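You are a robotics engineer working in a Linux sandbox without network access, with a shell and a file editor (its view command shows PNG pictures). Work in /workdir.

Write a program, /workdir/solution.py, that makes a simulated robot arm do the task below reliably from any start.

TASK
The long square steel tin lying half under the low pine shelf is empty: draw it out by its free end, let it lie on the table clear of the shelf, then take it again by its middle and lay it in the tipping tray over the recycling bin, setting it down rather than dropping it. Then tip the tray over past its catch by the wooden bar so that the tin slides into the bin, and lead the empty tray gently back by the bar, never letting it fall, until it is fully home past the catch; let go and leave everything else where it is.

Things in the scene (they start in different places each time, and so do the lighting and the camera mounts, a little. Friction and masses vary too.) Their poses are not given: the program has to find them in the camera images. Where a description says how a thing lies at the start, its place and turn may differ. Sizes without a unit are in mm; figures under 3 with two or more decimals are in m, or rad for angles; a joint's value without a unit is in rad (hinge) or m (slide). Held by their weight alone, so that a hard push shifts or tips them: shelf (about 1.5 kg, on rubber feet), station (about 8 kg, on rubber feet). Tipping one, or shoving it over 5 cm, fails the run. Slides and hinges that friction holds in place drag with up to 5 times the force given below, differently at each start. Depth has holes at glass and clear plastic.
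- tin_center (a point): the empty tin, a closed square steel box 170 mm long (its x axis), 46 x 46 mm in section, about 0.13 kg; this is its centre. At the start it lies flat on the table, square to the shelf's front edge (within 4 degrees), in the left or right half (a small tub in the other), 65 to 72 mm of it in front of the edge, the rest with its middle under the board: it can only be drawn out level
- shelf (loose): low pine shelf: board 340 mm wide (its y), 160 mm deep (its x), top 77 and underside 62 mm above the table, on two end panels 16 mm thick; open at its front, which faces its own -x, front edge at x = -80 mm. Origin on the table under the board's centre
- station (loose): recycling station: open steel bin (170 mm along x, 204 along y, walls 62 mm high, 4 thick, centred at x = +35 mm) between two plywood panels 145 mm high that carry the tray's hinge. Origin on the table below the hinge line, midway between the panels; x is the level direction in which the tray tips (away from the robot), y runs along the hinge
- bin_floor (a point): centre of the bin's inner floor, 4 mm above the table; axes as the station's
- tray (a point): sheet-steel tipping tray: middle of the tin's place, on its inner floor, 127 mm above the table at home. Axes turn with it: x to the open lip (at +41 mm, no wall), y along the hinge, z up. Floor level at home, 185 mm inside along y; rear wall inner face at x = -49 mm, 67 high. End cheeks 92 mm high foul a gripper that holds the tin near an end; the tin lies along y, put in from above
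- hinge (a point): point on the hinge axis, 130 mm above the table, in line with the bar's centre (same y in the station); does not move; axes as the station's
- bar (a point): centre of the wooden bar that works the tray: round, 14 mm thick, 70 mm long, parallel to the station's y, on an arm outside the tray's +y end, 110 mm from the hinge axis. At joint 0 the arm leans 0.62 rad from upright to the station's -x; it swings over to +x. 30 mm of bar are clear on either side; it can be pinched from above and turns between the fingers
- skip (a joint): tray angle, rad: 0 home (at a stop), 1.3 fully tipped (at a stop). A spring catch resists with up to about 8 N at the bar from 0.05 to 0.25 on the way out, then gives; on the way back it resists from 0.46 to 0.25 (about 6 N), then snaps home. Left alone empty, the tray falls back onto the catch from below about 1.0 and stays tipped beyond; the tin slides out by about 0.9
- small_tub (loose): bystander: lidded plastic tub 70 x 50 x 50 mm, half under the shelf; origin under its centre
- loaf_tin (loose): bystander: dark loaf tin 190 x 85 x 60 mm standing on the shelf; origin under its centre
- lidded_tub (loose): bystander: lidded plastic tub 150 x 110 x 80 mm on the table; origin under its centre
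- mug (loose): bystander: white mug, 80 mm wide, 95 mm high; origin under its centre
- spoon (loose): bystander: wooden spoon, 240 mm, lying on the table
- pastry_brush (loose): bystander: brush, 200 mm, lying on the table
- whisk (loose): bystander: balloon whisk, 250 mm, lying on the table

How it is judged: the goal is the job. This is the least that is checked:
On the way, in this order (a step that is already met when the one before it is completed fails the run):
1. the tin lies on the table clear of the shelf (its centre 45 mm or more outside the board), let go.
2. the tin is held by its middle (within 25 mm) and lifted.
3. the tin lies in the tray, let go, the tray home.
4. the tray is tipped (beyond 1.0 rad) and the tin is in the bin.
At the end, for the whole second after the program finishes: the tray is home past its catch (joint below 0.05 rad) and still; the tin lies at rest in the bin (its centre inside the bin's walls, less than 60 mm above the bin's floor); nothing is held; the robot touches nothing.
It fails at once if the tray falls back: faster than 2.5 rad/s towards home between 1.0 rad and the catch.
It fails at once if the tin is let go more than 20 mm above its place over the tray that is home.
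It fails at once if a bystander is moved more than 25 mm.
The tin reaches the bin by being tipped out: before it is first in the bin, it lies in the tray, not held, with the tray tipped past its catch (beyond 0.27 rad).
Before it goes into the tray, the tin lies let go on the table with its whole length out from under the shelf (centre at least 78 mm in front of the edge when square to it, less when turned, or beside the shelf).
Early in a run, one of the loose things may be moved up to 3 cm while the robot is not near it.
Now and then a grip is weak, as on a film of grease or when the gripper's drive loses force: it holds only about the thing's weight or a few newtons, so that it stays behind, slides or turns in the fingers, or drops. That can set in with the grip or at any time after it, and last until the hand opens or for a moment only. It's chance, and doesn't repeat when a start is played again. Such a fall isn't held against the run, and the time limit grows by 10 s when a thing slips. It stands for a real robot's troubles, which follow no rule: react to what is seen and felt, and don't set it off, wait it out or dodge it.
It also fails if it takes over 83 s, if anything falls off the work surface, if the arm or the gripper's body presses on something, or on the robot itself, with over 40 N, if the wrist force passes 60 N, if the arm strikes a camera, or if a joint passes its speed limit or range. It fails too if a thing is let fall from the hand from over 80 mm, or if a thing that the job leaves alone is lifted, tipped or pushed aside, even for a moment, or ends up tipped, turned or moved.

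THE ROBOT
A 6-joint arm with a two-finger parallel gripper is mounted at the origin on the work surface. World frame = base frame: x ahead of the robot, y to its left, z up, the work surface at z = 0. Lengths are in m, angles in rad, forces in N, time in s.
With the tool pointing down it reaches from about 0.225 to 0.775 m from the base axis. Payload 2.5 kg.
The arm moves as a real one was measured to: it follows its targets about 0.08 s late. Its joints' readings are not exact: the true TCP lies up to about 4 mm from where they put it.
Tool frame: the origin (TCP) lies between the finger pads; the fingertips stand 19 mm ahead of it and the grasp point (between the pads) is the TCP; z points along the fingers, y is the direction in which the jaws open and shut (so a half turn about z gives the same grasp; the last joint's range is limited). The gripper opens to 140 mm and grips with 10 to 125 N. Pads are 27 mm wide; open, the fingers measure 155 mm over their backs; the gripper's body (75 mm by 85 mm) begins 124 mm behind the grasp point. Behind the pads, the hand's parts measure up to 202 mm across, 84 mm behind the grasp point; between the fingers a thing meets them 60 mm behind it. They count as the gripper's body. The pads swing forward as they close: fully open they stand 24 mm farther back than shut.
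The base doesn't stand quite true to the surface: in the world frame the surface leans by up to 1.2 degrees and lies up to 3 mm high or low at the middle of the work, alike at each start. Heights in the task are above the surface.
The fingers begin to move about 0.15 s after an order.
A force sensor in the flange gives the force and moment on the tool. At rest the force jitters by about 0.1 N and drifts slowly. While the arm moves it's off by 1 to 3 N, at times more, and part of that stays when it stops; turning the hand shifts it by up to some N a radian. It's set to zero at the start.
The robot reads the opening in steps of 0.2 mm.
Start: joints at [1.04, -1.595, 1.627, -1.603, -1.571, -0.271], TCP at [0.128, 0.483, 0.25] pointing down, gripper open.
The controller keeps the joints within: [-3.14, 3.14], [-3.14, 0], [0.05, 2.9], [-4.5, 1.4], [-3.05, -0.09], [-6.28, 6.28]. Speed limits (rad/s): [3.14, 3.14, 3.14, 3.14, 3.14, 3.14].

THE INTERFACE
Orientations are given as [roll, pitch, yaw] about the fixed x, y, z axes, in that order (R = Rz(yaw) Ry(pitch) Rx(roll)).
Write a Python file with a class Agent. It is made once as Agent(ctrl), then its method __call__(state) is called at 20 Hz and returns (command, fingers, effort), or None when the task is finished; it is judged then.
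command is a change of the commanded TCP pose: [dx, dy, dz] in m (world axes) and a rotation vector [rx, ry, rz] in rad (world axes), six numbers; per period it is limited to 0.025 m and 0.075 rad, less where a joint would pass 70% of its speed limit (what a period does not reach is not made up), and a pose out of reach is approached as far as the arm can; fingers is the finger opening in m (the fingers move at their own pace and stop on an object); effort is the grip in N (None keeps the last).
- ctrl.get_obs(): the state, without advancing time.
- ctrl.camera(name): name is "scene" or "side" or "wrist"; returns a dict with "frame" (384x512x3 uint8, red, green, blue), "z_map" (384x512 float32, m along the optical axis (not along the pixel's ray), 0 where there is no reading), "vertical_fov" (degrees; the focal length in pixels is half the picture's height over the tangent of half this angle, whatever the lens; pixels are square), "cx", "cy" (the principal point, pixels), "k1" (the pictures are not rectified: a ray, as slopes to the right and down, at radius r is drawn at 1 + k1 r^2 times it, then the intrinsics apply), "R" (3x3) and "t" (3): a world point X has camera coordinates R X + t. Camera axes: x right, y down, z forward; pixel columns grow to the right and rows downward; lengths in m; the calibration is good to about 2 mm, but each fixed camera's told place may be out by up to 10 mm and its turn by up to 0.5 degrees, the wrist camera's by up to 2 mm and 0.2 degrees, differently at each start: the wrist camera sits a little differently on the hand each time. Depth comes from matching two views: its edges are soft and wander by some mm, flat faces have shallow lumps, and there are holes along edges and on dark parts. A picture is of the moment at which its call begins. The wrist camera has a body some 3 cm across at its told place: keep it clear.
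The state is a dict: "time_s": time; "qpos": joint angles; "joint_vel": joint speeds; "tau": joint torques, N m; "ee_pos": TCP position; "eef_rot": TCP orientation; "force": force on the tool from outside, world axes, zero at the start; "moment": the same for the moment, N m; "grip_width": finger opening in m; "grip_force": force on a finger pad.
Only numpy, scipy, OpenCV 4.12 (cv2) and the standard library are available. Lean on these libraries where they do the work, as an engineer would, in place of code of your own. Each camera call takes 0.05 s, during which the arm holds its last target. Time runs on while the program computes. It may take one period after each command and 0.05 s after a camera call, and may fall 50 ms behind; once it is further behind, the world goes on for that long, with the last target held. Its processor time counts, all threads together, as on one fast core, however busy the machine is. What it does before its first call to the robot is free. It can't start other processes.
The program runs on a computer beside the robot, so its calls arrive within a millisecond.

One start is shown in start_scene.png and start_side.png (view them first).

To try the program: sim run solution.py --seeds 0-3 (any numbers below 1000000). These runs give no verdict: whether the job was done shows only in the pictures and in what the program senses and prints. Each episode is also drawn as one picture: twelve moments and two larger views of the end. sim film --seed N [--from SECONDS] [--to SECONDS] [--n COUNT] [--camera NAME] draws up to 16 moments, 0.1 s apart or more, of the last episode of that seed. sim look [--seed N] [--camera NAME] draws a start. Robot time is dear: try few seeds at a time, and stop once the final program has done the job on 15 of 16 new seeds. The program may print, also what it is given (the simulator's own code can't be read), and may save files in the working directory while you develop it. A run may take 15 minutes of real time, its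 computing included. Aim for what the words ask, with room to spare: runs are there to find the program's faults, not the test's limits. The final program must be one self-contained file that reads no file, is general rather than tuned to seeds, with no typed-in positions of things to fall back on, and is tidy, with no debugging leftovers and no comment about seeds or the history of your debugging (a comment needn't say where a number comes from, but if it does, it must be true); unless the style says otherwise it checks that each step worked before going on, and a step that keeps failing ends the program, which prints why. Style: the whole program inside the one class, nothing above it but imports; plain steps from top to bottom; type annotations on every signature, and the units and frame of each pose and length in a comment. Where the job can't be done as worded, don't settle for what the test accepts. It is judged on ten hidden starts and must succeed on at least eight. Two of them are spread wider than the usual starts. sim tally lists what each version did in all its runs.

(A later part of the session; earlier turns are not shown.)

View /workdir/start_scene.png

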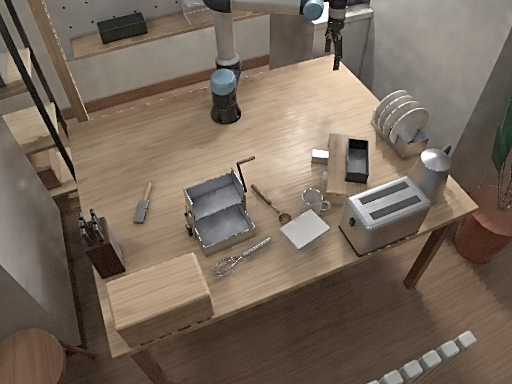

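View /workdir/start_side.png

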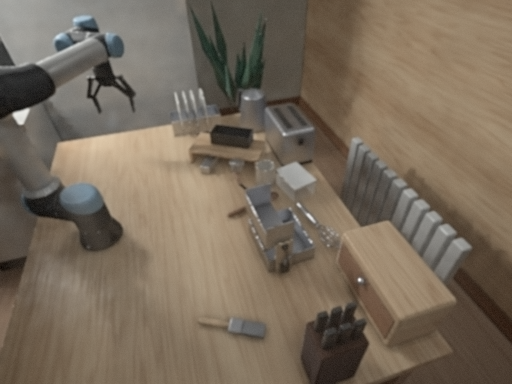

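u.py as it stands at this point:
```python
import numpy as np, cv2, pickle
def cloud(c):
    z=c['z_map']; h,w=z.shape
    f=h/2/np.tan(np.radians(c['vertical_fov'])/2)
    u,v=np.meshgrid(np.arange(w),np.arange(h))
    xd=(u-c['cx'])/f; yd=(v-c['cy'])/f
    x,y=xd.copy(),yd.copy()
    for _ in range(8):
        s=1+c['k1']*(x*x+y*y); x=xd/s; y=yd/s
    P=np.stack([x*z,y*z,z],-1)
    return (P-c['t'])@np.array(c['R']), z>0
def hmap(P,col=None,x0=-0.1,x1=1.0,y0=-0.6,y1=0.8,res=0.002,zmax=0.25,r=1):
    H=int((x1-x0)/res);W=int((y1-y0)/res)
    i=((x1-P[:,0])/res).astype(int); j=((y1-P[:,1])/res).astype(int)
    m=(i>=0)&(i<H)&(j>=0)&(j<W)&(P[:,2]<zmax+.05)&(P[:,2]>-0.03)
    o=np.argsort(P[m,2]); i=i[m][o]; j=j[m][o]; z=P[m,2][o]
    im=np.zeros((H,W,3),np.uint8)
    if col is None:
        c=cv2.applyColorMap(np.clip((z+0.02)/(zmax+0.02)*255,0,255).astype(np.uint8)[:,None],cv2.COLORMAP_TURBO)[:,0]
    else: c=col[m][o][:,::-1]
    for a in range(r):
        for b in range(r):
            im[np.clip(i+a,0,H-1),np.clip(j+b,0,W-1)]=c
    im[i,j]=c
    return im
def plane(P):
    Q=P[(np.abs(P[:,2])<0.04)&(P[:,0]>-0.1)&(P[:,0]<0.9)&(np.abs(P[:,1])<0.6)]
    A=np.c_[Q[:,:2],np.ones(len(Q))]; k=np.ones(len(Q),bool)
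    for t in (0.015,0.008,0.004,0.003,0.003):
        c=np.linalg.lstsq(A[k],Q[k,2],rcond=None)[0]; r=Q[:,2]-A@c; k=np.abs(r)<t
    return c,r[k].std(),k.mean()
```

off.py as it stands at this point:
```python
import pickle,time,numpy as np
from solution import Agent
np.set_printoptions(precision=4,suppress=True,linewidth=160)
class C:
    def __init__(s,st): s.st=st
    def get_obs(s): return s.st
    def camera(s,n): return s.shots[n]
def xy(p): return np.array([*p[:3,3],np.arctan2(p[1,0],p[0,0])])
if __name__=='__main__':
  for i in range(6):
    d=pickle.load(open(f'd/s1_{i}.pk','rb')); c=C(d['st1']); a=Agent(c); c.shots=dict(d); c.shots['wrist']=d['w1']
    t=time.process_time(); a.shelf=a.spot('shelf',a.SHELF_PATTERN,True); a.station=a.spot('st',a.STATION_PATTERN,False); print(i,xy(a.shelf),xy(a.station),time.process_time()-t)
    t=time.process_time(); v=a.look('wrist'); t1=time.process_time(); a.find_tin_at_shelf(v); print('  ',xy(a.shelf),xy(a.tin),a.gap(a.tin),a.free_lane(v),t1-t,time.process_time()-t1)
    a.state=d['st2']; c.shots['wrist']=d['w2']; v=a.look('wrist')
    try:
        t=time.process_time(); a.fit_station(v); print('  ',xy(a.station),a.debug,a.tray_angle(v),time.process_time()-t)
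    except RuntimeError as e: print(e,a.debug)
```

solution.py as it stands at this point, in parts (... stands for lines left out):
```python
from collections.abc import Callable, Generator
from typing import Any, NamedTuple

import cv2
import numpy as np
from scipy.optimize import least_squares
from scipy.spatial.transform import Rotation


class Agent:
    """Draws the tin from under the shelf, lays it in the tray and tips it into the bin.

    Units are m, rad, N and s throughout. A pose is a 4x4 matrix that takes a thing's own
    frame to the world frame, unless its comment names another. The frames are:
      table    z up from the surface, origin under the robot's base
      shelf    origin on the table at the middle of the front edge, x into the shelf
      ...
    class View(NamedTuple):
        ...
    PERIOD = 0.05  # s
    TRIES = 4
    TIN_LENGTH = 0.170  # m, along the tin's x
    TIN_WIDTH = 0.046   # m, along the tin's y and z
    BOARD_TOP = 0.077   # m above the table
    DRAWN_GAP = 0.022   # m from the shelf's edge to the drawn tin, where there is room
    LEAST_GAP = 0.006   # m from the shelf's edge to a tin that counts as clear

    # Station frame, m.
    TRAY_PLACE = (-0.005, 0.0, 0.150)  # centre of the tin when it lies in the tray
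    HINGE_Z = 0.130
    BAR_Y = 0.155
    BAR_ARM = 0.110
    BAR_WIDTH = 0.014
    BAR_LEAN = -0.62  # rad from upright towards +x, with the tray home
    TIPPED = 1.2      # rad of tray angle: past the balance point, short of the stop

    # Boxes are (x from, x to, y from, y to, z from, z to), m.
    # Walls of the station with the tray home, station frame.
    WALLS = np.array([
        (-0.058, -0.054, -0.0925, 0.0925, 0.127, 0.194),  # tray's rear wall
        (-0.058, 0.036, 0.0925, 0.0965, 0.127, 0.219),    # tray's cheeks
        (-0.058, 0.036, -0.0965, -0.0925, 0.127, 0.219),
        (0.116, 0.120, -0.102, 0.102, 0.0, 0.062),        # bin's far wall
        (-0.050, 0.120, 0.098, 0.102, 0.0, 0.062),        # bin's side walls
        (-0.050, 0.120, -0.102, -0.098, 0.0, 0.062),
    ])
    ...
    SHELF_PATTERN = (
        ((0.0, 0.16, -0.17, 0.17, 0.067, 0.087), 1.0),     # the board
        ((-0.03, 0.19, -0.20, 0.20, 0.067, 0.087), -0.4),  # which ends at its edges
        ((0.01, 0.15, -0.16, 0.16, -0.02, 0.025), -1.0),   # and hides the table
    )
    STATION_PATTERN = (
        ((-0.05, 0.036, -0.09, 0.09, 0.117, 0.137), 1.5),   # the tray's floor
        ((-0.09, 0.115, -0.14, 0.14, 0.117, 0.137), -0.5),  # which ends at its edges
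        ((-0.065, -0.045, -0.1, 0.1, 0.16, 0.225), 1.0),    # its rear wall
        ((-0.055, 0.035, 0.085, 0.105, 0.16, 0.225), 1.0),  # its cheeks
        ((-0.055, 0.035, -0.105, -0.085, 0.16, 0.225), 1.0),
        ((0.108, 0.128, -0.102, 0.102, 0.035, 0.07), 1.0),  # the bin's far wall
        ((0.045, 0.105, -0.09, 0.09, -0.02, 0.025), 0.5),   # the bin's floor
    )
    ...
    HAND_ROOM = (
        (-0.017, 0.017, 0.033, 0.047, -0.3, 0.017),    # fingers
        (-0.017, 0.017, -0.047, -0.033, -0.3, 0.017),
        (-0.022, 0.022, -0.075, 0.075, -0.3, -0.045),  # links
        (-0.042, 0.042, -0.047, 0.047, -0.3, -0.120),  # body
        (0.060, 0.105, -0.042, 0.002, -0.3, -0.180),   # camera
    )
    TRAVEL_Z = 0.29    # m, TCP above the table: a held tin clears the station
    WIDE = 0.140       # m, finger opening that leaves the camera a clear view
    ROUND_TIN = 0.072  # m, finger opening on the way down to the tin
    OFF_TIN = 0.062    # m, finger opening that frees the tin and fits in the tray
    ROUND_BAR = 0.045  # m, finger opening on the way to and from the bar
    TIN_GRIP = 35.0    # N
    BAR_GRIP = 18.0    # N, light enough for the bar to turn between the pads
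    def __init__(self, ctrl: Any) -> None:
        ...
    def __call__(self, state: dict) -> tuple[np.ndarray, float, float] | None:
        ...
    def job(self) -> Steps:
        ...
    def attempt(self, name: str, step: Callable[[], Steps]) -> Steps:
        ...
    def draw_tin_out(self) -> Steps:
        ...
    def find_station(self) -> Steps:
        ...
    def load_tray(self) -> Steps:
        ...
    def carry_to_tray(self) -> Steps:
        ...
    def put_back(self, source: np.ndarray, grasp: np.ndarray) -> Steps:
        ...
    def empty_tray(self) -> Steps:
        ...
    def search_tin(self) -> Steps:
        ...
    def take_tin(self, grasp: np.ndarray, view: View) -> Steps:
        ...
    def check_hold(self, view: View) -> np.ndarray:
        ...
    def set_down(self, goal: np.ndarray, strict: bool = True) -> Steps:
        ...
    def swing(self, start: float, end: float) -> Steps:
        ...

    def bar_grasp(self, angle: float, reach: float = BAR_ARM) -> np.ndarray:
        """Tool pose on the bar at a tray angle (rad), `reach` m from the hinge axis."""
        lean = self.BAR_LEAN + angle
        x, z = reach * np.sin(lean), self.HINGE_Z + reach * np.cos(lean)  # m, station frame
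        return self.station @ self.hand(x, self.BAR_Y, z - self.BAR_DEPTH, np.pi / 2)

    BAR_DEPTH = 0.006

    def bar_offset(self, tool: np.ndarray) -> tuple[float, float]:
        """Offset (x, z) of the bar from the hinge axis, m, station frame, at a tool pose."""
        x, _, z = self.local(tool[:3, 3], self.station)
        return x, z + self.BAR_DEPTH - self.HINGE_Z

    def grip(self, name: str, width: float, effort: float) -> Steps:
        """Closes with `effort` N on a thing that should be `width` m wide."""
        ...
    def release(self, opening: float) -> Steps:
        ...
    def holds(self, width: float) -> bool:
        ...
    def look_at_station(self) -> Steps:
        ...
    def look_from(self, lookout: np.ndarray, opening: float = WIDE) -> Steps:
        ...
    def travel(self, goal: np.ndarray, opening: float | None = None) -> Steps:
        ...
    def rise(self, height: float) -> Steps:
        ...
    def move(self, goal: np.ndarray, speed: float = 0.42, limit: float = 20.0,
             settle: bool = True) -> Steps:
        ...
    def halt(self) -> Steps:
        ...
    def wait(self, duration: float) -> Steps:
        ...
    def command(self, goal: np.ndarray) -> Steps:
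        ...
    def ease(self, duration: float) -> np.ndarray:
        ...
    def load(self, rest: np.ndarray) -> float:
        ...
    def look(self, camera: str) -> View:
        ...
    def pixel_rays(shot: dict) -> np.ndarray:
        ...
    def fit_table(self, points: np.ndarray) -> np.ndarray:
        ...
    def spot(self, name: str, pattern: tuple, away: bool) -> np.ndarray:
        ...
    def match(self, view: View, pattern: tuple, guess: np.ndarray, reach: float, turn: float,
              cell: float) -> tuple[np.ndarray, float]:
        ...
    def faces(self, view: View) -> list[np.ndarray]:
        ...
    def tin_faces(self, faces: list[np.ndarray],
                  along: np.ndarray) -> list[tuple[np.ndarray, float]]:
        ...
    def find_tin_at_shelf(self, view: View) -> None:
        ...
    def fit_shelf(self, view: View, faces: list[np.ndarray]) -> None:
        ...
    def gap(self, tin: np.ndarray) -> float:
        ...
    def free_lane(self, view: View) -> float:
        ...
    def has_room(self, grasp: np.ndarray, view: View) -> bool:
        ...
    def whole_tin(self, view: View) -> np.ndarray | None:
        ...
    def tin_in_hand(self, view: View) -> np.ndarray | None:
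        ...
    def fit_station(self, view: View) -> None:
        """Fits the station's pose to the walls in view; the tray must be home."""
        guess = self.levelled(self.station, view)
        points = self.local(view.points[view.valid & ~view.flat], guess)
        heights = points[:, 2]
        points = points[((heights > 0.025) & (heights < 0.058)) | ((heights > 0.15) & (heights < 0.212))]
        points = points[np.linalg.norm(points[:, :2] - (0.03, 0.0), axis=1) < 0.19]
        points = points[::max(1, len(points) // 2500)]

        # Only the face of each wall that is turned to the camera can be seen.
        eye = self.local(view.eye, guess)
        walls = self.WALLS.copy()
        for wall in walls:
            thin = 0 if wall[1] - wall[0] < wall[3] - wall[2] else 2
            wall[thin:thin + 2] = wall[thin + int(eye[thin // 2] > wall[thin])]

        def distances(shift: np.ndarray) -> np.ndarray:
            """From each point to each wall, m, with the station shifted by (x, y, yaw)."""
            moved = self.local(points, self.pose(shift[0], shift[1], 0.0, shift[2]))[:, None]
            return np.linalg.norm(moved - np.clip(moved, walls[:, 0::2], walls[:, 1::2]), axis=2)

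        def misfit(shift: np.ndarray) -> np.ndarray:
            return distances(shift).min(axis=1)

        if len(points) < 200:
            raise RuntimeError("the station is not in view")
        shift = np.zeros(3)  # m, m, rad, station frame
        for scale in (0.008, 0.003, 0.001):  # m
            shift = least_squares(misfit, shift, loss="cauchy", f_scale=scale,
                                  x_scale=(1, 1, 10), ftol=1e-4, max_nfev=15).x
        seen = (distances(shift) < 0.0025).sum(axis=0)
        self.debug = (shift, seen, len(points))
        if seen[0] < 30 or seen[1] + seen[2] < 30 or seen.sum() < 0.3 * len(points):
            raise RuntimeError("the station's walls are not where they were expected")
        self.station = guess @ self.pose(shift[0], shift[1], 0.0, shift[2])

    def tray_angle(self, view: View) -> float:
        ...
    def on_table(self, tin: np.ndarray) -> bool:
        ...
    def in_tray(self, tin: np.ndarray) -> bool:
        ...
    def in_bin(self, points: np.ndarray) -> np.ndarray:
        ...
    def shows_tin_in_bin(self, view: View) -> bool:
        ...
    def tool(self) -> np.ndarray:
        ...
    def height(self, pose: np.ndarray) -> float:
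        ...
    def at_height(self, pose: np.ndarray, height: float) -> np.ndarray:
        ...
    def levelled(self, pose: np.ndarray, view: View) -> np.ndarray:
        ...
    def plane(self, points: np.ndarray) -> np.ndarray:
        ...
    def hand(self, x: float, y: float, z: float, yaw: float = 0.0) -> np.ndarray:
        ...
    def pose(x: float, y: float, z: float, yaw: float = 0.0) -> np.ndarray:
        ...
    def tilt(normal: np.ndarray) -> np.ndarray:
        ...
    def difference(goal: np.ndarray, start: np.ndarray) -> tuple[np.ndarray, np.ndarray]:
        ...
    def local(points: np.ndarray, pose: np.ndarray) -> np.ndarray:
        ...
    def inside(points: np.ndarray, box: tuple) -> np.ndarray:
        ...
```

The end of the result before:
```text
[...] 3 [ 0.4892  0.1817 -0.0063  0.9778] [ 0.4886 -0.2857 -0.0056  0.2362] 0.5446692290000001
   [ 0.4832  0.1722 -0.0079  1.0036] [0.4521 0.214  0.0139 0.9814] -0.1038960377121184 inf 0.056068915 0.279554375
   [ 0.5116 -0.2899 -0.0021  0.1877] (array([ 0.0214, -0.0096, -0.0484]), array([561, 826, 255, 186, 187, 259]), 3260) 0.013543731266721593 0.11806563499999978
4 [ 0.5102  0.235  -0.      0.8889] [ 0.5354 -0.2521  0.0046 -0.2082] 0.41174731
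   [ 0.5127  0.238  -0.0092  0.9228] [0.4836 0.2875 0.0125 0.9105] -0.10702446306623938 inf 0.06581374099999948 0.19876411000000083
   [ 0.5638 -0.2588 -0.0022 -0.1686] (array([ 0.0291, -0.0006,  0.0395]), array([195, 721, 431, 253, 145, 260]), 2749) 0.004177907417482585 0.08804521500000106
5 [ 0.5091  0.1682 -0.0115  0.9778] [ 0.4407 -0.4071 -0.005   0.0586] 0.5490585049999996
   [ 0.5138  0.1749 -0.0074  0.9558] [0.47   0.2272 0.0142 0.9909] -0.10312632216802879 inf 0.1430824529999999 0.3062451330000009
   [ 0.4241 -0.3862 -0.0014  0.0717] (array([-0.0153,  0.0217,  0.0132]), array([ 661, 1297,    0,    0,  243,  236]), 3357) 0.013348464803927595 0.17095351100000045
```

```bash
cd /workdir; cat > mk.py <<'E'
import sys
src=open('solution.py').read().replace('class Agent:','class Base:')
extra=open(sys.argv[1]).read() if len(sys.argv)>1 else ''
open('dev.py','w').write(src+'''

import pickle, os, time
np.set_printoptions(precision=1,suppress=True,linewidth=170)
def xy(p): return np.array([*p[:3,3]*1000,np.degrees(np.arctan2(p[1,0],p[0,0]))])
class Spy:
    def __init__(s,c,a): s.c=c; s.a=a
    def get_obs(s): return s.c.get_obs()
    def camera(s,n):
        r=s.c.camera(n); s.a.shots.append((n,r,s.a.state,s.a.shelf,s.a.station,s.a.tin,s.a.carrying)); return r
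class Logged(Base):
    def __init__(s,c):
        s.shots=[]; s.trace=[]; s.tag=''; super().__init__(Spy(c,s))
    def P(s,*a): print('%5.1f'%s.state['time_s'],*a)
    def __call__(s,st):
        r=super().__call__(st)
        s.trace.append((st['time_s'],*st['ee_pos'],*s.target[:3,3],*st['force'],st['grip_width'],st['grip_force'],s.opening))
        if r is None:
            k=len([f for f in os.listdir('d') if f.startswith('r_')]); print('saved',k)
            pickle.dump((s.shots,np.array(s.trace)),open(f'd/r_{k}.pk','wb'))
        return r
    def find_tin_at_shelf(s,v):
        super().find_tin_at_shelf(v); s.P('shelf',xy(s.shelf),'tin',xy(s.tin),'gap %.1f lane %.0f'%(s.gap(s.tin)*1e3,s.free_lane(v)*1e3))
    def fit_station(s,v):
        try: super().fit_station(v)
        finally: s.P('station',xy(s.station),getattr(s,'debug',[0])[1:])
    def tray_angle(s,v):
        r=super().tray_angle(v); s.P('angle %.3f'%r,'binpts',s.in_bin(v.points[v.flat]).sum()); return r
    def whole_tin(s,v):
        r=super().whole_tin(v); s.P('tin in station',None if r is None else xy(np.linalg.inv(s.station)@r)); return r
    def tin_in_hand(s,v):
        r=super().tin_in_hand(v); s.P('held',None if r is None else (xy(r),round(np.degrees(r[2,0]),1),round(np.degrees(r[2,1]),1))); return r
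    def has_room(s,g,v):
        p=s.local(v.points[v.valid],g); n=[int(s.inside(p,b).sum()) for b in s.HAND_ROOM]
        if sum(n): s.P('room',n)
        return super().has_room(g,v)
    def grip(s,*a):
        f=s.state['force']; yield from super().grip(*a); s.P('grip',a[0],s.state['grip_width'],round(s.state['grip_force'],1),s.state['force']-f)
    def set_down(s,g,*a,**k):
        f=s.state['force']; yield from super().set_down(g,*a,**k); s.P('down %.1f'%((s.state['ee_pos'][2]-g[2,3])*1e3),s.state['force']-f)
    def swing(s,a,b):
        n=len(s.trace); f=s.state['force']; r=yield from super().swing(a,b); T=np.array(s.trace[n:]); F=(T[:,7:10]-f)@s.station[:3,:3]
        s.P('swing %.2f'%r,F.min(0),F.max(0),'w',T[:,10].min(),T[:,10].max()); return r
'''+(extra or 'class Agent(Logged): pass\n'))
E
python3 mk.py; sim run dev.py --seeds 0
```

```text
seed 0: ran (70.66 s, 0.96 s of it while the program computed)
  peaks (forces smoothed over 0.04 s; joint_speed as a share of its limit): {'wrist_N': 19.58, 'joint_speed': 0.42}
  printed:
      2.6 shelf [460.9 240.2  -9.4  65.3] tin [419.  281.8  12.5  65.5] gap -105.1 lane inf
      3.8 shelf [461.3 241.   -9.3  65.6] tin [417.7 283.5  12.5  66.9] gap -106.1 lane inf
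      6.2 grip tin 0.04508 36.8 [-0.1  0.3  3.2]
      9.0 down -0.9 [ 0.3 -0.2  3. ]
     11.2 shelf [461.  240.4  -9.6  65.7] tin [368.7 164.3  13.5  67.5] gap 21.9 lane inf
     13.9 station [ 578.8 -200.4   -2.     0.1] (array([348, 322, 923, 300,  87, 167]), 3025)
     13.9 angle 0.008 binpts 0
     16.1 tin in station [-210.5  364.1   22.    66.9]
     18.5 grip tin 0.04508 36.7 [-0.2 -0.   3. ]
     20.1 held (array([-0.4,  1.8,  3.8, -0.5]), np.float64(0.1), np.float64(-0.2))
     23.0 held (array([-0.5,  1.4,  3.8,  0.3]), np.float64(0.1), np.float64(-0.2))
     23.0 station [ 578.7 -172.    -2.8    0.2] (array([544, 244,   1, 616,   4,  18]), 3231)
     26.7 held (array([ 0.3,  2.1,  3.6, -0.8]), np.float64(-3.3), np.float64(-0.1))
     30.7 down 0.7 [0.6 0.6 2.1]
    30.7 s, trying to lay the tin in the tray: the tin met something on its way down
     32.5 tin in station [-210.4  336.9   22.    65.8]
     35.0 grip tin 0.04508 36.1 [ 0.2 -0.4  3.1]
    35.4 s, trying to lay the tin in the tray: the tin has slipped from the fingers
     37.9 tin in station [-209.5  336.5   21.8   64.4]
     40.8 grip tin 0.04508 35.6 [0.3 0.2 4.1]
     42.3 held (array([-0.6,  2. ,  3.6, -0.8]), np.float64(0.1), np.float64(-0.2))
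     45.1 held (array([-0.6,  1.9,  3.7, -0.8]), np.float64(0.1), np.float64(-0.3))
     45.1 station [ 578.9 -171.1   -2.8    0.1] (array([423, 190,   0, 583,   0,  18]), 2767)
     48.8 held (array([-0.1,  2.4,  3.4, -1.1]), np.float64(-3.6), np.float64(-0.2))
     52.8 down 0.9 [0.7 0.5 2.2]
    52.8 s, trying to lay the tin in the tray: the tin met something on its way down
     54.6 tin in station [-210.8  336.    22.    63.6]
     57.1 grip tin 0.04508 36.3 [-0.2  0.2  3.1]
     58.6 held (array([0.2, 2.1, 3.7, 0.1]), np.float64(0.1), np.float64(-0.3))
     61.4 held (array([ 0.5,  2.1,  3.8, -0.5]), np.float64(0.1), np.float64(-0.3))
     61.4 station [ 578.9 -171.5   -2.7    0. ] (array([419, 192,   0, 591,   1,  13]), 2791)
     65.1 held (array([0.6, 1.9, 3.5, 0.1]), np.float64(-3.3), np.float64(-0.3))
     69.1 down 0.7 [0.  1.1 2.3]
    69.1 s, trying to lay the tin in the tray: the tin met something on its way down
    Stopped: could not lay the tin in the tray in 4 tries.
    saved 0
seed 0 drawn, picture: /workdir/pics/film_9_0.png
1 run
```

```bash
cd /workdir; cat > v.py <<'E'
import sys
from u import *
shots,T=pickle.load(open(f'd/r_{sys.argv[1]}.pk','rb'))
o=[]
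for k,s in enumerate(shots): print(k,s[0],round(s[2]['time_s'],1),end='; ')
for k in map(int,sys.argv[2:]):
    c=shots[k][1]; P,m=cloud(c); z=P[...,2]
    d=cv2.applyColorMap(np.clip((z+0.02)/.36*255,0,255).astype(np.uint8),cv2.COLORMAP_TURBO); d[~m]=0
    o.append(np.hstack([c['frame'][...,::-1],d]))
if len(o)%2: o.append(o[0]*0)
cv2.imwrite('m.png',np.vstack([np.hstack(o[i:i+2]) for i in range(0,len(o),2)]))
E
python3 v.py 0 2 3 5 6 7 8; python3 -c "
import pickle,numpy as np
np.set_printoptions(precision=1,suppress=True,linewidth=170)
s,T=pickle.load(open('d/r_0.pk','rb'))
for a,b in((5.2,6.4),(8.3,9.5),(24.4,25.3),(34.6,36.0)):
  print()
  for r in T[(T[:,0]>a)&(T[:,0]<b)]: print('%.2f'%r[0],r[1:4]*1e3,(r[4:7]-r[1:4])*1e3,r[7:10],'%.1f %.1f'%(r[10]*1e3,r[11]))
"
```

View /workdir/m.png

View /workdir/pics/film_9_0.png

```text
0 scene 0.0; 1 wrist 2.6; 2 wrist 3.8; 3 wrist 11.2; 4 scene 11.2; 5 wrist 13.9; 6 wrist 16.1; 7 wrist 20.1; 8 wrist 23.0; 9 wrist 26.7; 10 wrist 32.5; 11 wrist 37.9; 12 wrist 42.3; 13 wrist 45.1; 14 wrist 48.8; 15 wrist 54.6; 16 wrist 58.6; 17 wrist 61.4; 18 wrist 65.1; 
5.22 [392.6 226.2  51.5] [  0.1  -0.2 -14.9] [ 1.7 -1.   0.4] 72.0 0.0
5.27 [392.7 226.1  45. ] [  0.2  -0.2 -13.9] [ 1.6 -1.2 -0.2] 72.0 0.0
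5.32 [392.7 226.   39. ] [  0.2  -0.2 -12.5] [ 1.4 -0.2 -1.8] 72.0 0.0
5.37 [392.7 225.9  33.4] [  0.2  -0.2 -10.8] [ 0.8 -0.1  0.1] 72.0 0.0
5.42 [392.8 225.8  28.4] [ 0.2 -0.1 -8.8] [ 0.5  0.  -1.3] 72.0 0.0
5.47 [392.8 225.7  24.2] [ 0.2 -0.1 -6.5] [ 0.5 -0.1 -0.5] 72.0 0.0
5.52 [392.8 225.7  20.9] [ 0.2 -0.  -3.8] [ 0.5 -0.9 -0.3] 72.0 0.0
5.57 [392.9 225.6  18.7] [ 0.1  0.  -1.6] [ 0.7 -0.6 -0.6] 72.0 0.0
5.62 [392.8 225.6  17.5] [ 0.2  0.  -0.4] [ 0.4  0.1 -0.4] 72.0 0.0
5.67 [392.9 225.6  17.1] [0.1 0.  0. ] [ 0.9 -0.2 -0.1] 72.0 0.0
5.72 [392.9 225.6  17.1] [0.1 0.  0.1] [ 0.9 -0.1 -0.5] 72.0 0.0
5.77 [393.  225.6  17.1] [0. 0. 0.] [ 0.9 -0.2 -0.4] 72.0 0.0
5.82 [393.  225.6  17.1] [0. 0. 0.] [ 1.1  0.  -0.2] 72.0 0.0
5.87 [393.  225.6  17.1] [ 0. -0.  0.] [ 0.9 -0.1 -0.1] 72.0 0.0
5.92 [393.  225.6  17.1] [ 0. -0.  0.] [ 1.1 -0.1 -0.2] 72.0 0.0
5.97 [393.  225.6  17.1] [ 0. -0.  0.] [ 0.8 -0.4 -0.2] 62.1 0.0
6.02 [393.  225.6  17.1] [ 0. -0.  0.] [ 0.8  0.  -0.4] 49.7 0.0
6.07 [393.3 225.7  17.4] [-0.3 -0.1 -0.2] [1.1 0.1 2.5] 45.1 36.9
6.12 [393.2 225.7  17.3] [-0.2 -0.1 -0.2] [ 1.  -0.1  2.6] 45.1 36.8
6.17 [393.2 225.7  17.3] [-0.2 -0.1  0.1] [0.8 0.1 2.7] 45.1 36.8
6.22 [393.2 225.7  17.4] [-0.2 -0.   0.8] [ 1.2 -0.1  0.9] 45.1 36.6
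6.27 [393.  225.6  17.4] [-0.   0.   1.4] [ 0.7 -0.4 -1.8] 45.1 36.3
6.32 [392.9 225.6  17.8] [0.1 0.1 1.3] [ 0.7 -0.2 -1.7] 45.1 36.3
6.37 [392.9 225.6  18.4] [0.1 0.  0.7] [ 0.9 -0.1 -1.6] 45.1 36.3

8.32 [342.8 107.9  20.3] [ 0.1 -0.   0.1] [ 0.7 -0.1 -1. ] 45.1 36.3
8.37 [342.7 107.8  20.3] [0.1 0.  0.1] [ 0.7 -0.3 -1.2] 45.1 36.3
8.42 [342.7 107.8  20.3] [ 0.1  0.  -0.4] [ 0.8 -0.1 -1. ] 45.1 36.3
8.47 [342.7 107.8  20.2] [ 0.1  0.  -0.9] [ 0.6 -0.3 -0.8] 45.1 36.3
8.52 [342.8 107.8  19.9] [ 0.1  0.  -1.1] [ 0.6 -0.1 -1.1] 45.1 36.3
8.57 [342.8 107.8  19.5] [ 0.1 -0.  -1.1] [ 1.  -0.  -1.1] 45.1 36.3
8.62 [342.8 107.8  19. ] [ 0.1 -0.  -1.1] [ 0.7 -0.8 -1.3] 45.1 36.3
8.67 [342.8 107.8  18.5] [ 0.1 -0.  -1.1] [ 0.6 -0.5 -1.5] 45.1 36.3
8.72 [342.8 107.8  17.9] [ 0.1 -0.  -1.1] [ 0.9 -0.3 -0.9] 45.1 36.3
8.77 [342.8 107.8  17.5] [ 0.1 -0.  -1.1] [ 1.1 -0.2 -0.8] 45.1 36.4
8.82 [343.2 107.8  17.3] [0. 0. 0.] [-3.3 -0.3 18.4] 45.1 38.3
8.87 [343.6 107.8  17.3] [-0.4  0.  -0. ] [-2.6 -0.3 18.5] 45.1 38.3
8.92 [343.6 107.8  17.5] [-0.4  0.  -0.2] [ 1.4 -0.1  2.2] 45.1 36.6
8.97 [343.4 107.8  17.5] [-0.3  0.  -0.2] [ 1.1 -0.3  2. ] 45.1 36.6
9.02 [343.4 107.8  17.5] [-0.2  0.  -0.2] [ 1.3 -0.1  2.2] 45.1 36.6
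9.07 [343.4 107.8  17.5] [-0.2  0.  -0.2] [ 1.3 -0.3  2. ] 45.1 36.6
9.12 [343.4 107.8  17.4] [-0.2  0.  -0.2] [ 1.3 -0.3  2.1] 45.1 36.6
9.17 [343.2 107.8  17.3] [-0.1  0.  -0. ] [ 0.7 -0.1 -0. ] 55.0 0.0
9.22 [343.2 107.8  17.3] [-0.  0. -0.] [ 0.6 -0.4  0.3] 67.4 0.0
9.27 [343.2 107.8  17.3] [-0.   0.   1.7] [ 1.  -0.1  0.2] 71.8 0.0
9.32 [343.1 107.8  17.4] [0.  0.1 6.2] [ 0.8 -0.1 -0.7] 72.0 0.0
9.37 [342.9 107.8  18.7] [ 0.1  0.2 12.4] [ 1.3  0.  -1.9] 72.0 0.0
9.42 [342.7 107.9  22.2] [ 0.2  0.3 18.4] [ 0.7 -0.7 -1.8] 72.0 0.0
9.47 [342.6 108.   28.4] [ 0.1  0.4 23.7] [ 1.4 -1.1 -1.9] 72.0 0.0

24.44 [ 570.4 -168.   256.9] [ 0.   0.1 18.1] [-3.6 -0.6 -1.8] 45.1 36.5
24.49 [ 570.4 -168.   264.4] [-0.1  0.2 16.8] [-3.   0.1 -1.8] 45.1 36.5
24.54 [ 570.4 -167.9  271.8] [-0.1  0.2 13.7] [-2.7  0.3 -0.4] 45.1 36.5
24.59 [ 570.4 -167.9  278.4] [-0.1  0.2  8.7] [-2.1  0.8  0.6] 45.1 36.5
24.64 [ 570.5 -167.8  283.4] [-0.2  0.1  3.7] [-2.9  0.7 -0. ] 45.1 36.5
24.69 [ 570.5 -167.8  286.1] [-0.2  0.1  0.9] [-3.3  0.8 -0.3] 45.1 36.5
24.74 [ 570.4 -167.8  287. ] [-0.1  0.1  0.1] [-3.5  0.1 -1.1] 45.1 36.5
24.79 [ 570.3 -167.7  287.1] [-0.  0.  0.] [-3.3  0.3 -1.6] 45.1 36.5
24.84 [ 570.3 -167.7  287. ] [-0.5  0.9  0.1] [-2.7  0.7 -1.5] 45.1 36.5
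24.89 [ 570.2 -167.6  287. ] [-2.   3.3  0.1] [-2.8  0.3 -1.9] 45.1 36.5
24.94 [ 569.8 -167.   286.9] [-4.   6.6  0.1] [-2.2 -0.2 -2.1] 45.1 36.5
24.99 [ 568.6 -165.1  286.7] [-6.1 10.2  0.1] [-2.  -1.7 -1.8] 45.1 36.5
25.04 [ 566.5 -161.7  286.7] [-8.2 13.6  0.1] [-1.8 -1.4 -2.4] 45.1 36.5
25.09 [ 563.5 -156.9  286.6] [-10.1  16.8   0. ] [-1.3 -0.3 -2.2] 45.1 36.5
25.14 [ 559.7 -150.6  286.5] [-11.9  19.7  -0. ] [-2.  -1.5 -1.1] 45.1 36.5
25.19 [ 555.2 -143.1  286.3] [-13.6  22.3  -0.1] [-1.6 -1.4 -1.8] 45.1 36.5
25.24 [ 549.9 -134.4  286.2] [-15.1  24.7  -0.2] [-0.7 -2.8 -0.8] 45.1 36.5
25.29 [ 544.  -124.7  286.1] [-16.4  26.8  -0.3] [-1.2 -0.6 -1.2] 45.1 36.5

34.61 [367.2 164.7  17. ] [ 0. -0.  0.] [ 1.3 -0.6  0.2] 72.0 0.0
34.66 [367.2 164.7  17. ] [ 0. -0.  0.] [ 1.2 -0.5  0.4] 72.0 0.0
34.71 [367.2 164.7  17. ] [0. 0. 0.] [ 1.4 -0.6  0.3] 72.0 0.0
34.76 [367.2 164.7  17. ] [ 0. -0.  0.] [ 1.6 -0.4  0.2] 62.1 0.0
34.81 [367.2 164.7  17. ] [ 0. -0.  0.] [ 1.7 -0.5  0.1] 49.7 0.0
34.86 [367.4 164.7  17.2] [-0.2 -0.  -0.2] [ 0.9 -0.2  1.7] 45.1 35.9
34.91 [367.4 164.7  17.2] [-0.2 -0.  -0.2] [ 1.4 -0.5  3.1] 45.1 36.1
34.96 [367.4 164.7  17.2] [-0.2 -0.   0.9] [ 1.4 -0.8  2.9] 45.1 36.1
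35.01 [367.3 164.7  17.2] [-0.1  0.1  3.9] [ 1.2 -0.5 -2.1] 45.1 35.7
35.06 [367.  164.7  17.9] [0.1 0.1 8.2] [ 1.3 -0.6 -2.6] 45.5 19.5
35.11 [366.8 164.7  20.1] [ 0.2  0.2 12.5] [ 1.4 -0.2 -1.9] 45.8 4.6
35.16 [366.8 164.7  24.3] [ 0.2  0.3 16.5] [ 1.6 -0.9 -2.2] 45.8 3.4
35.21 [366.7 164.8  30.1] [ 0.1  0.3 20.1] [ 1.  -0.1 -1.3] 45.8 3.0
35.26 [366.7 164.9  37.6] [ 0.   0.4 23.3] [ 0.8 -1.6 -0.7] 45.8 2.5
35.31 [366.7 165.1  46.5] [-0.1  0.4 26.1] [-0.5  0.2  0.5] 45.8 2.0
35.36 [366.6 165.3  56.7] [-0.2  0.4 28.5] [ 1.  -0.6 -0.1] 42.8 0.0
35.41 [366.6 165.4  68. ] [-0.2  0.3 17.2] [ 0.6 -0.3 -1.9] 22.8 0.0
35.46 [366.9 165.7  79. ] [-0.5  0.   6.2] [ 0.3 -1.1  4.8] 3.2 0.0
35.51 [367.3 165.8  84.3] [-0.9 -0.1  0.9] [ 1.2 -0.6  2.4] 0.0 0.0
35.56 [367.  165.8  85.3] [-0.5 -0.1 -0.1] [ 1.  -0.9  0.4] 0.0 0.0
35.61 [366.7 165.7  85.4] [-0.2 -0.  -0.2] [ 0.8 -0.7 -0.4] 9.9 0.0
35.66 [366.5 165.7  85.3] [-0.1 -0.  -0.1] [ 1.2 -0.3 -0.4] 22.3 0.0
35.71 [366.5 165.7  85.3] [-0.  -0.  -0.1] [ 1.  -0.5 -0.5] 35.0 0.0
35.76 [366.4 165.7  85.2] [-0. -0. -0.] [ 1.2 -0.3 -0.2] 47.4 0.0
35.81 [366.4 165.7  85.2] [ 0. -0. -0.] [ 1.2 -0.3 -0.1] 59.6 0.0
35.86 [366.4 165.7  85.2] [-0.   0.   1.4] [ 0.9 -0.5 -0.3] 61.9 0.0
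35.91 [366.3 165.7  85.3] [0.  0.1 5.3] [ 0.9 -0.7 -0.9] 62.1 0.0
35.96 [366.2 165.7  86.4] [ 0.1  0.2 10.7] [ 1.1 -0.2 -1.2] 62.1 0.0
```

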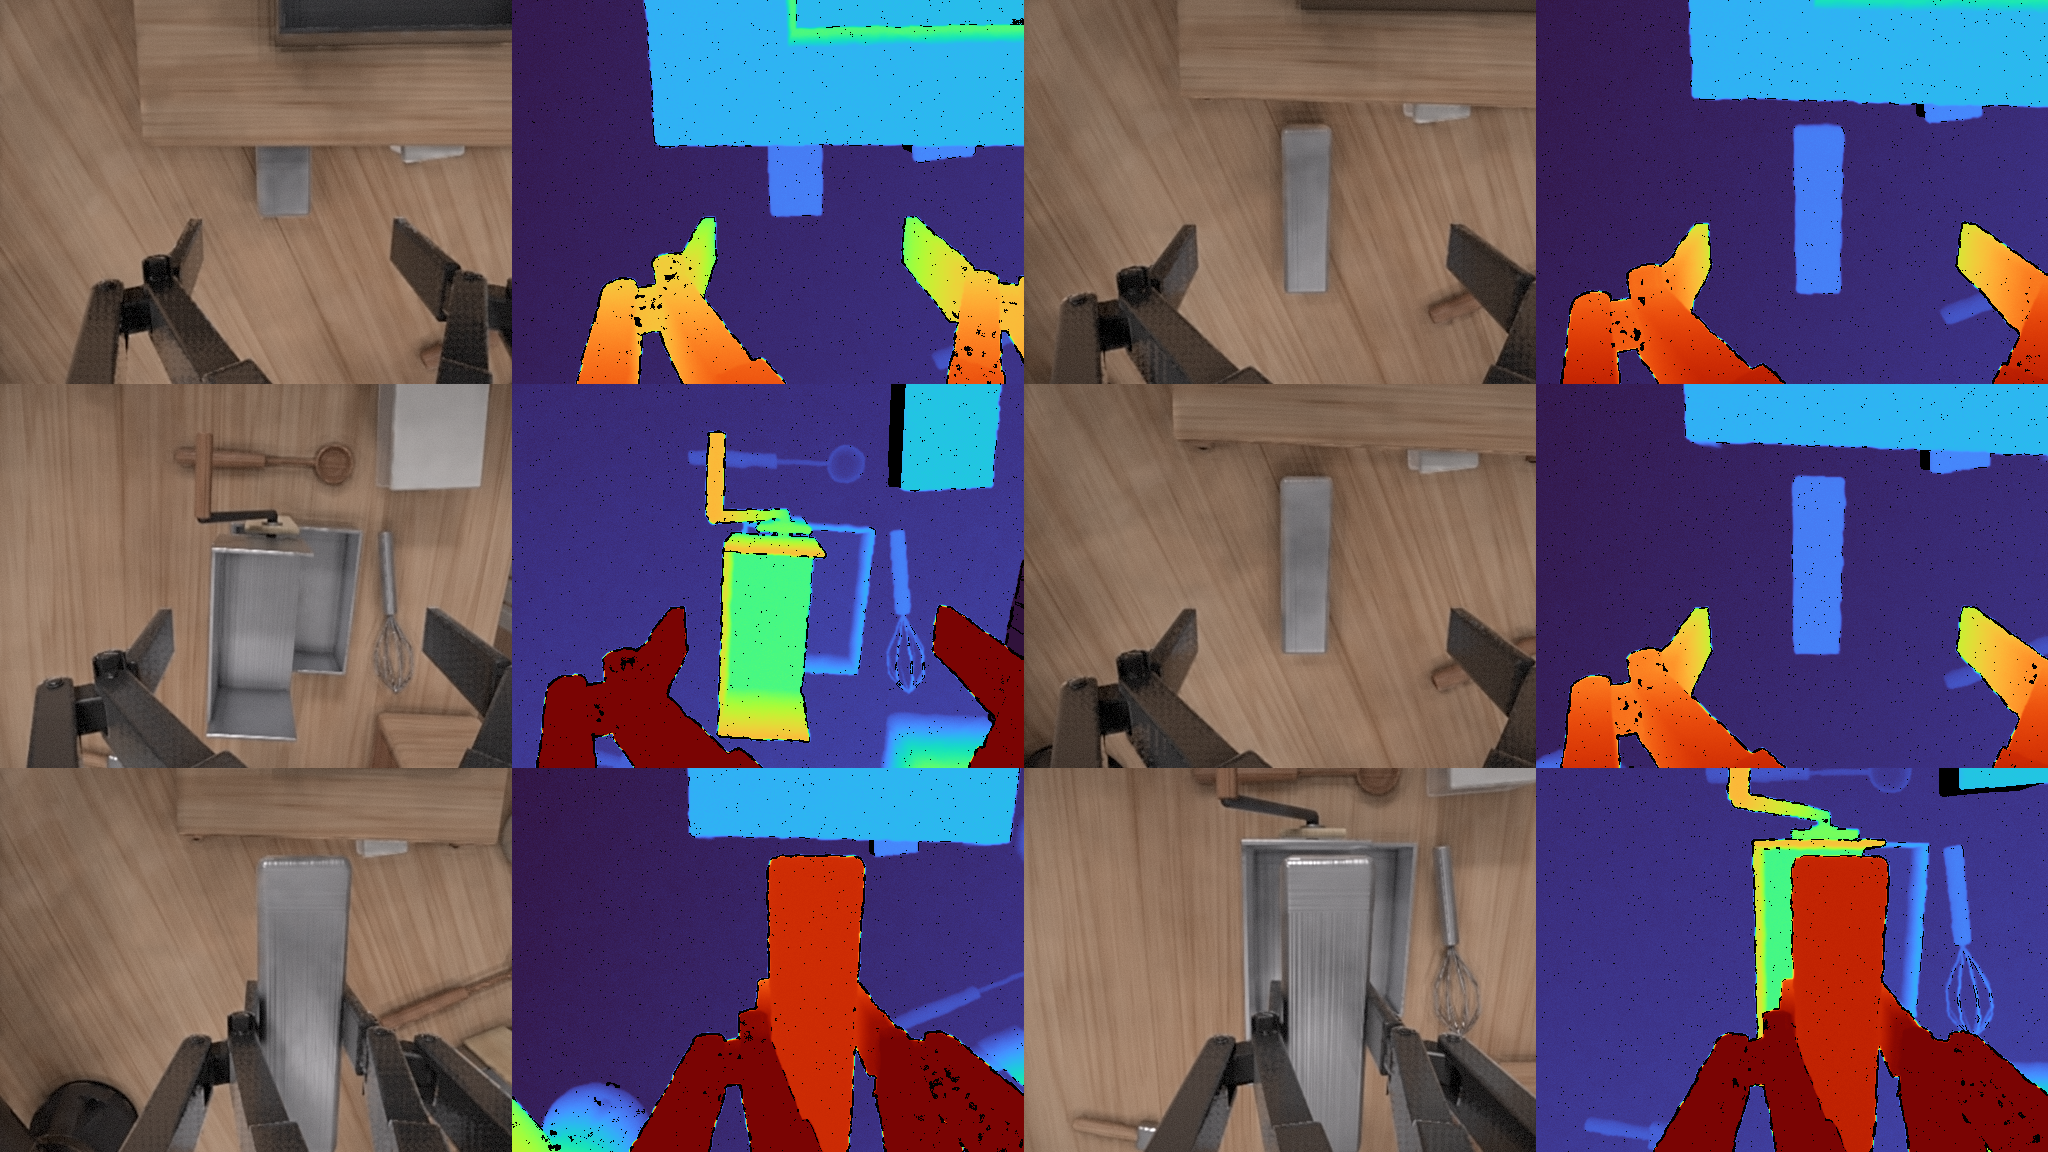

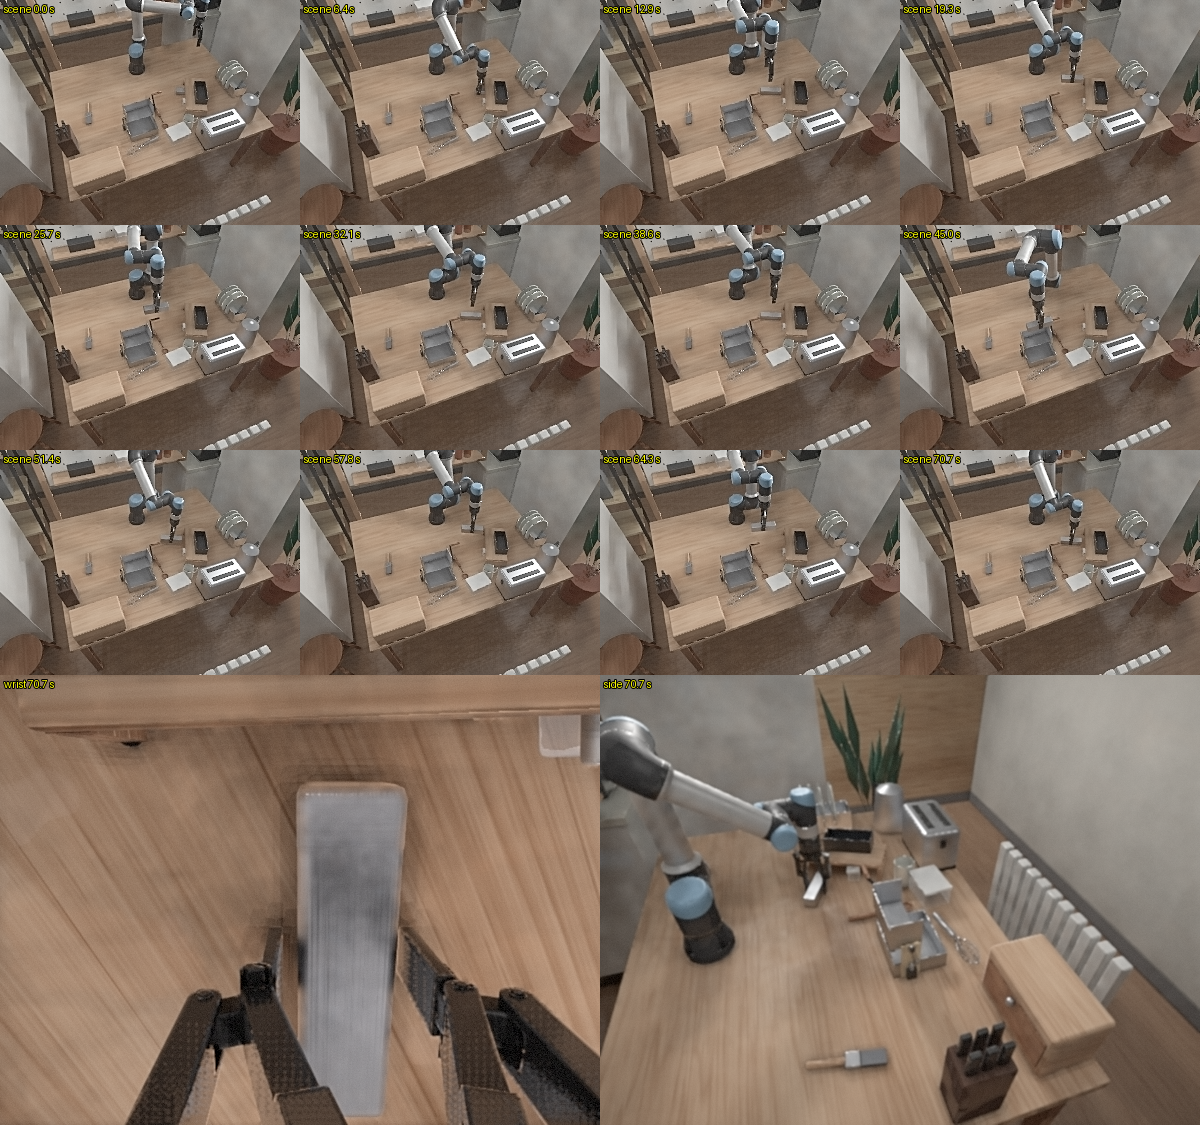

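```bash
cd /workdir; cat > ed.py <<'E'
def sub(a,b,f='solution.py'):
    s=open(f).read(); assert s.count(a)==1,(s.count(a),a); open(f,'w').write(s.replace(a,b))
def between(a,b,new,f='solution.py'):
    s=open(f).read(); i=s.index(a); j=s.index(b,i); open(f,'w').write(s[:i]+new+s[j:])
E
python3 - <<'E'
from ed import *
between('        points = self.local(view.points[view.valid & ~view.flat], guess)','        def distances(','''        # Only the face of each wall that is turned to the camera can be seen.
        eye = self.local(view.eye, guess)
        walls = self.WALLS.copy()
        for wall in walls:
            thin = 0 if wall[1] - wall[0] < wall[3] - wall[2] else 2
            wall[thin:thin + 2] = wall[thin + int(eye[thin // 2] > wall[thin])]

        points = self.local(view.points[view.valid & ~view.flat], guess)  # m, station frame
        margin = (-0.014, 0.014, -0.014, 0.014, 0.022, -0.003)  # m, leaves out floors and rims
        points = points[np.any([self.inside(points, wall + margin) for wall in walls], axis=0)]
        points = points[::max(1, len(points) // 2000)]

''')
sub("for scale in (0.008, 0.003, 0.001):","for scale in (0.004, 0.001):")
sub("    BAR_DEPTH = 0.006\n\n","")
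sub("    BAR_LEAN = -0.62","    BAR_DEPTH = 0.006  # the TCP goes this far below the bar's centre\n    BAR_LEAN = -0.62")
E
cat > off2.py <<'E'
from off import *
shots,T=pickle.load(open('d/r_0.pk','rb'))
c=C(shots[0][2]); a=Agent(c)
S=shots[6][4]
rng=np.random.default_rng(0)
for k in (5,8,13,17):
    n,r,st,_,_,_,car=shots[k]; a.state=st; a.carrying=car; c.shots={n:r}; v=a.look(n)
    for e in ((0,0,0,0),(.006,.006,0,.03),(-.006,-.006,0,-.03),(0,.012,0,0),(0,-.012,0,0),(0,.025,0,0),(0,-.025,0,0),(.02,0,0,0),(-.02,0,0,0)):
        a.station=S@a.pose(*e)
        try: a.fit_station(v); ok='ok'
        except RuntimeError: ok='FAIL'
        print(k,e,ok,xy(np.linalg.inv(S)@a.station)*1000,a.debug[1:])
E
python3 off2.py
```

```text
5 (0, 0, 0, 0) ok [ 0.2013 -0.0186  0.      0.318 ] (array([ 253,  358, 1002,  342,   96,  185]), 2496)
5 (0.006, 0.006, 0, 0.03) ok [ 0.2192 -0.0076  0.      0.5438] (array([ 246,  355, 1001,  350,   96,  186]), 2451)
5 (-0.006, -0.006, 0, -0.03) ok [ 0.2041 -0.0173  0.      0.4784] (array([260, 358, 998, 347,  96, 188]), 2498)
5 (0, 0.012, 0, 0) ok [0.2077 0.0261 0.     0.5213] (array([262, 357, 996, 354,  88, 184]), 2457)
5 (0, -0.012, 0, 0) ok [ 0.1991 -0.0282  0.      0.4868] (array([257, 356, 998, 348,  92, 178]), 2496)
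5 (0, 0.025, 0, 0) ok [ 0.2221 25.5689  0.     -1.4967] (array([631, 287,  29, 927,   0,  20]), 2915)
5 (0, -0.025, 0, 0) ok [  0.2529 -12.7829   0.       1.8357] (array([763,  64,  38, 988,  47,  16]), 2667)
5 (0.02, 0, 0, 0) ok [ 6.6726 -0.0127  0.      1.2594] (array([  54,  511, 1452,   43,  143,  274]), 2751)
5 (-0.02, 0, 0, 0) ok [-6.0346  0.0008  0.      0.8927] (array([  43,  506, 1415,   30,  138,  267]), 2657)
8 (0, 0, 0, 0) ok [ 0.129   0.7341 -0.4371  3.4086] (array([ 763,  467,    0, 1541,  142,   40]), 3617)
8 (0.006, 0.006, 0, 0.03) ok [ 0.1362  0.7401 -0.4371  3.4091] (array([ 755,  467,    0, 1541,  142,   40]), 3593)
8 (-0.006, -0.006, 0, -0.03) ok [ 0.1182  0.7085 -0.4371  3.3216] (array([ 775,  467,    0, 1541,  142,   40]), 3498)
8 (0, 0.012, 0, 0) ok [ 0.132   0.7737 -0.4371  3.2621] (array([ 732,  466,    0, 1541,  142,   40]), 3613)
8 (0, -0.012, 0, 0) ok [ 0.1212 -3.3216 -0.4403  3.3015] (array([ 772,  467,    0, 1535,   50,    2]), 3538)
8 (0, 0.025, 0, 0) ok [ 0.051  28.7182 -0.4151  2.0614] (array([ 736,  537,    1, 1387,   10,   38]), 3783)
8 (0, -0.025, 0, 0) ok [  0.1401 -12.592   -0.4476   2.6396] (array([ 734,   57,    0, 1464,   44,    0]), 2787)
8 (0.02, 0, 0, 0) FAIL [20.  0.  0.  0.] (array([ 12, 420,   0, 124, 139,  52]), 1409)
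8 (-0.02, 0, 0, 0) ok [ 0.4629  0.7274 -0.4373  6.4423] (array([122, 455,   0,  12, 129,  19]), 1129)
13 (0, 0, 0, 0) ok [ 0.2177  0.2587 -0.3432 -3.0354] (array([ 567,  151,  108, 1309,  145,    0]), 2907)
13 (0.006, 0.006, 0, 0.03) ok [ 0.2294  0.3031 -0.3432 -3.1188] (array([ 551,  150,  108, 1309,  144,    0]), 2912)
13 (-0.006, -0.006, 0, -0.03) ok [ 0.207   0.249  -0.3432 -2.9861] (array([ 578,  152,  107, 1309,  145,    0]), 2852)
13 (0, 0.012, 0, 0) ok [ 0.2951 22.8075 -0.3297 -1.3093] (array([ 544,  397,    2, 1309,    1,    0]), 3216)
13 (0, -0.012, 0, 0) ok [ 0.214   0.1564 -0.3433 -2.4786] (array([ 593,  141,   98, 1309,  147,    0]), 2897)
13 (0, 0.025, 0, 0) ok [ 0.3081 29.4396 -0.3257 -1.3257] (array([ 544,  421,    0, 1309,    2,   34]), 3285)
13 (0, -0.025, 0, 0) ok [  0.2405 -12.4814  -0.3509  -0.4507] (array([ 561,   46,    4, 1238,   38,    0]), 2268)
13 (0.02, 0, 0, 0) FAIL [20.  0.  0.  0.] (array([  7, 112,  17,  91, 174,   0]), 796)
13 (-0.02, 0, 0, 0) ok [ -6.5591  -0.0509  -0.3404 -19.3467] (array([ 79, 148, 110,  25, 183,   0]), 879)
17 (0, 0, 0, 0) ok [ 0.1781  0.3309 -0.335  -4.0391] (array([ 588,  192,  112, 1338,  164,    0]), 2983)
17 (0.006, 0.006, 0, 0.03) ok [ 0.1869  0.3645 -0.335  -4.0306] (array([ 581,  192,  112, 1338,  164,    0]), 2987)
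17 (-0.006, -0.006, 0, -0.03) ok [ 0.1663  0.322  -0.335  -3.9919] (array([ 599,  192,  112, 1338,  164,    0]), 2913)
17 (0, 0.012, 0, 0) ok [ 0.2867 22.644  -0.3209 -2.3789] (array([ 570,  422,    0, 1333,    2,    2]), 3306)
17 (0, -0.012, 0, 0) ok [ 0.1828  0.096  -0.3351 -3.2594] (array([ 599,  158,  101, 1336,  160,    0]), 2945)
17 (0, 0.025, 0, 0) ok [ 0.2991 29.2277 -0.3167 -2.1335] (array([ 564,  423,    0, 1333,    2,   33]), 3353)
17 (0, -0.025, 0, 0) ok [  0.2049 -12.2664  -0.343   -1.184 ] (array([ 573,   42,    3, 1258,   37,    0]), 2285)
17 (0.02, 0, 0, 0) FAIL [20.  0.  0.  0.] (array([  5, 142,  19,  95, 172,   0]), 838)
17 (-0.02, 0, 0, 0) ok [ -1.7072   0.0591  -0.3343 -16.2397] (array([103, 192, 111,   6, 169,   0]), 911)
```

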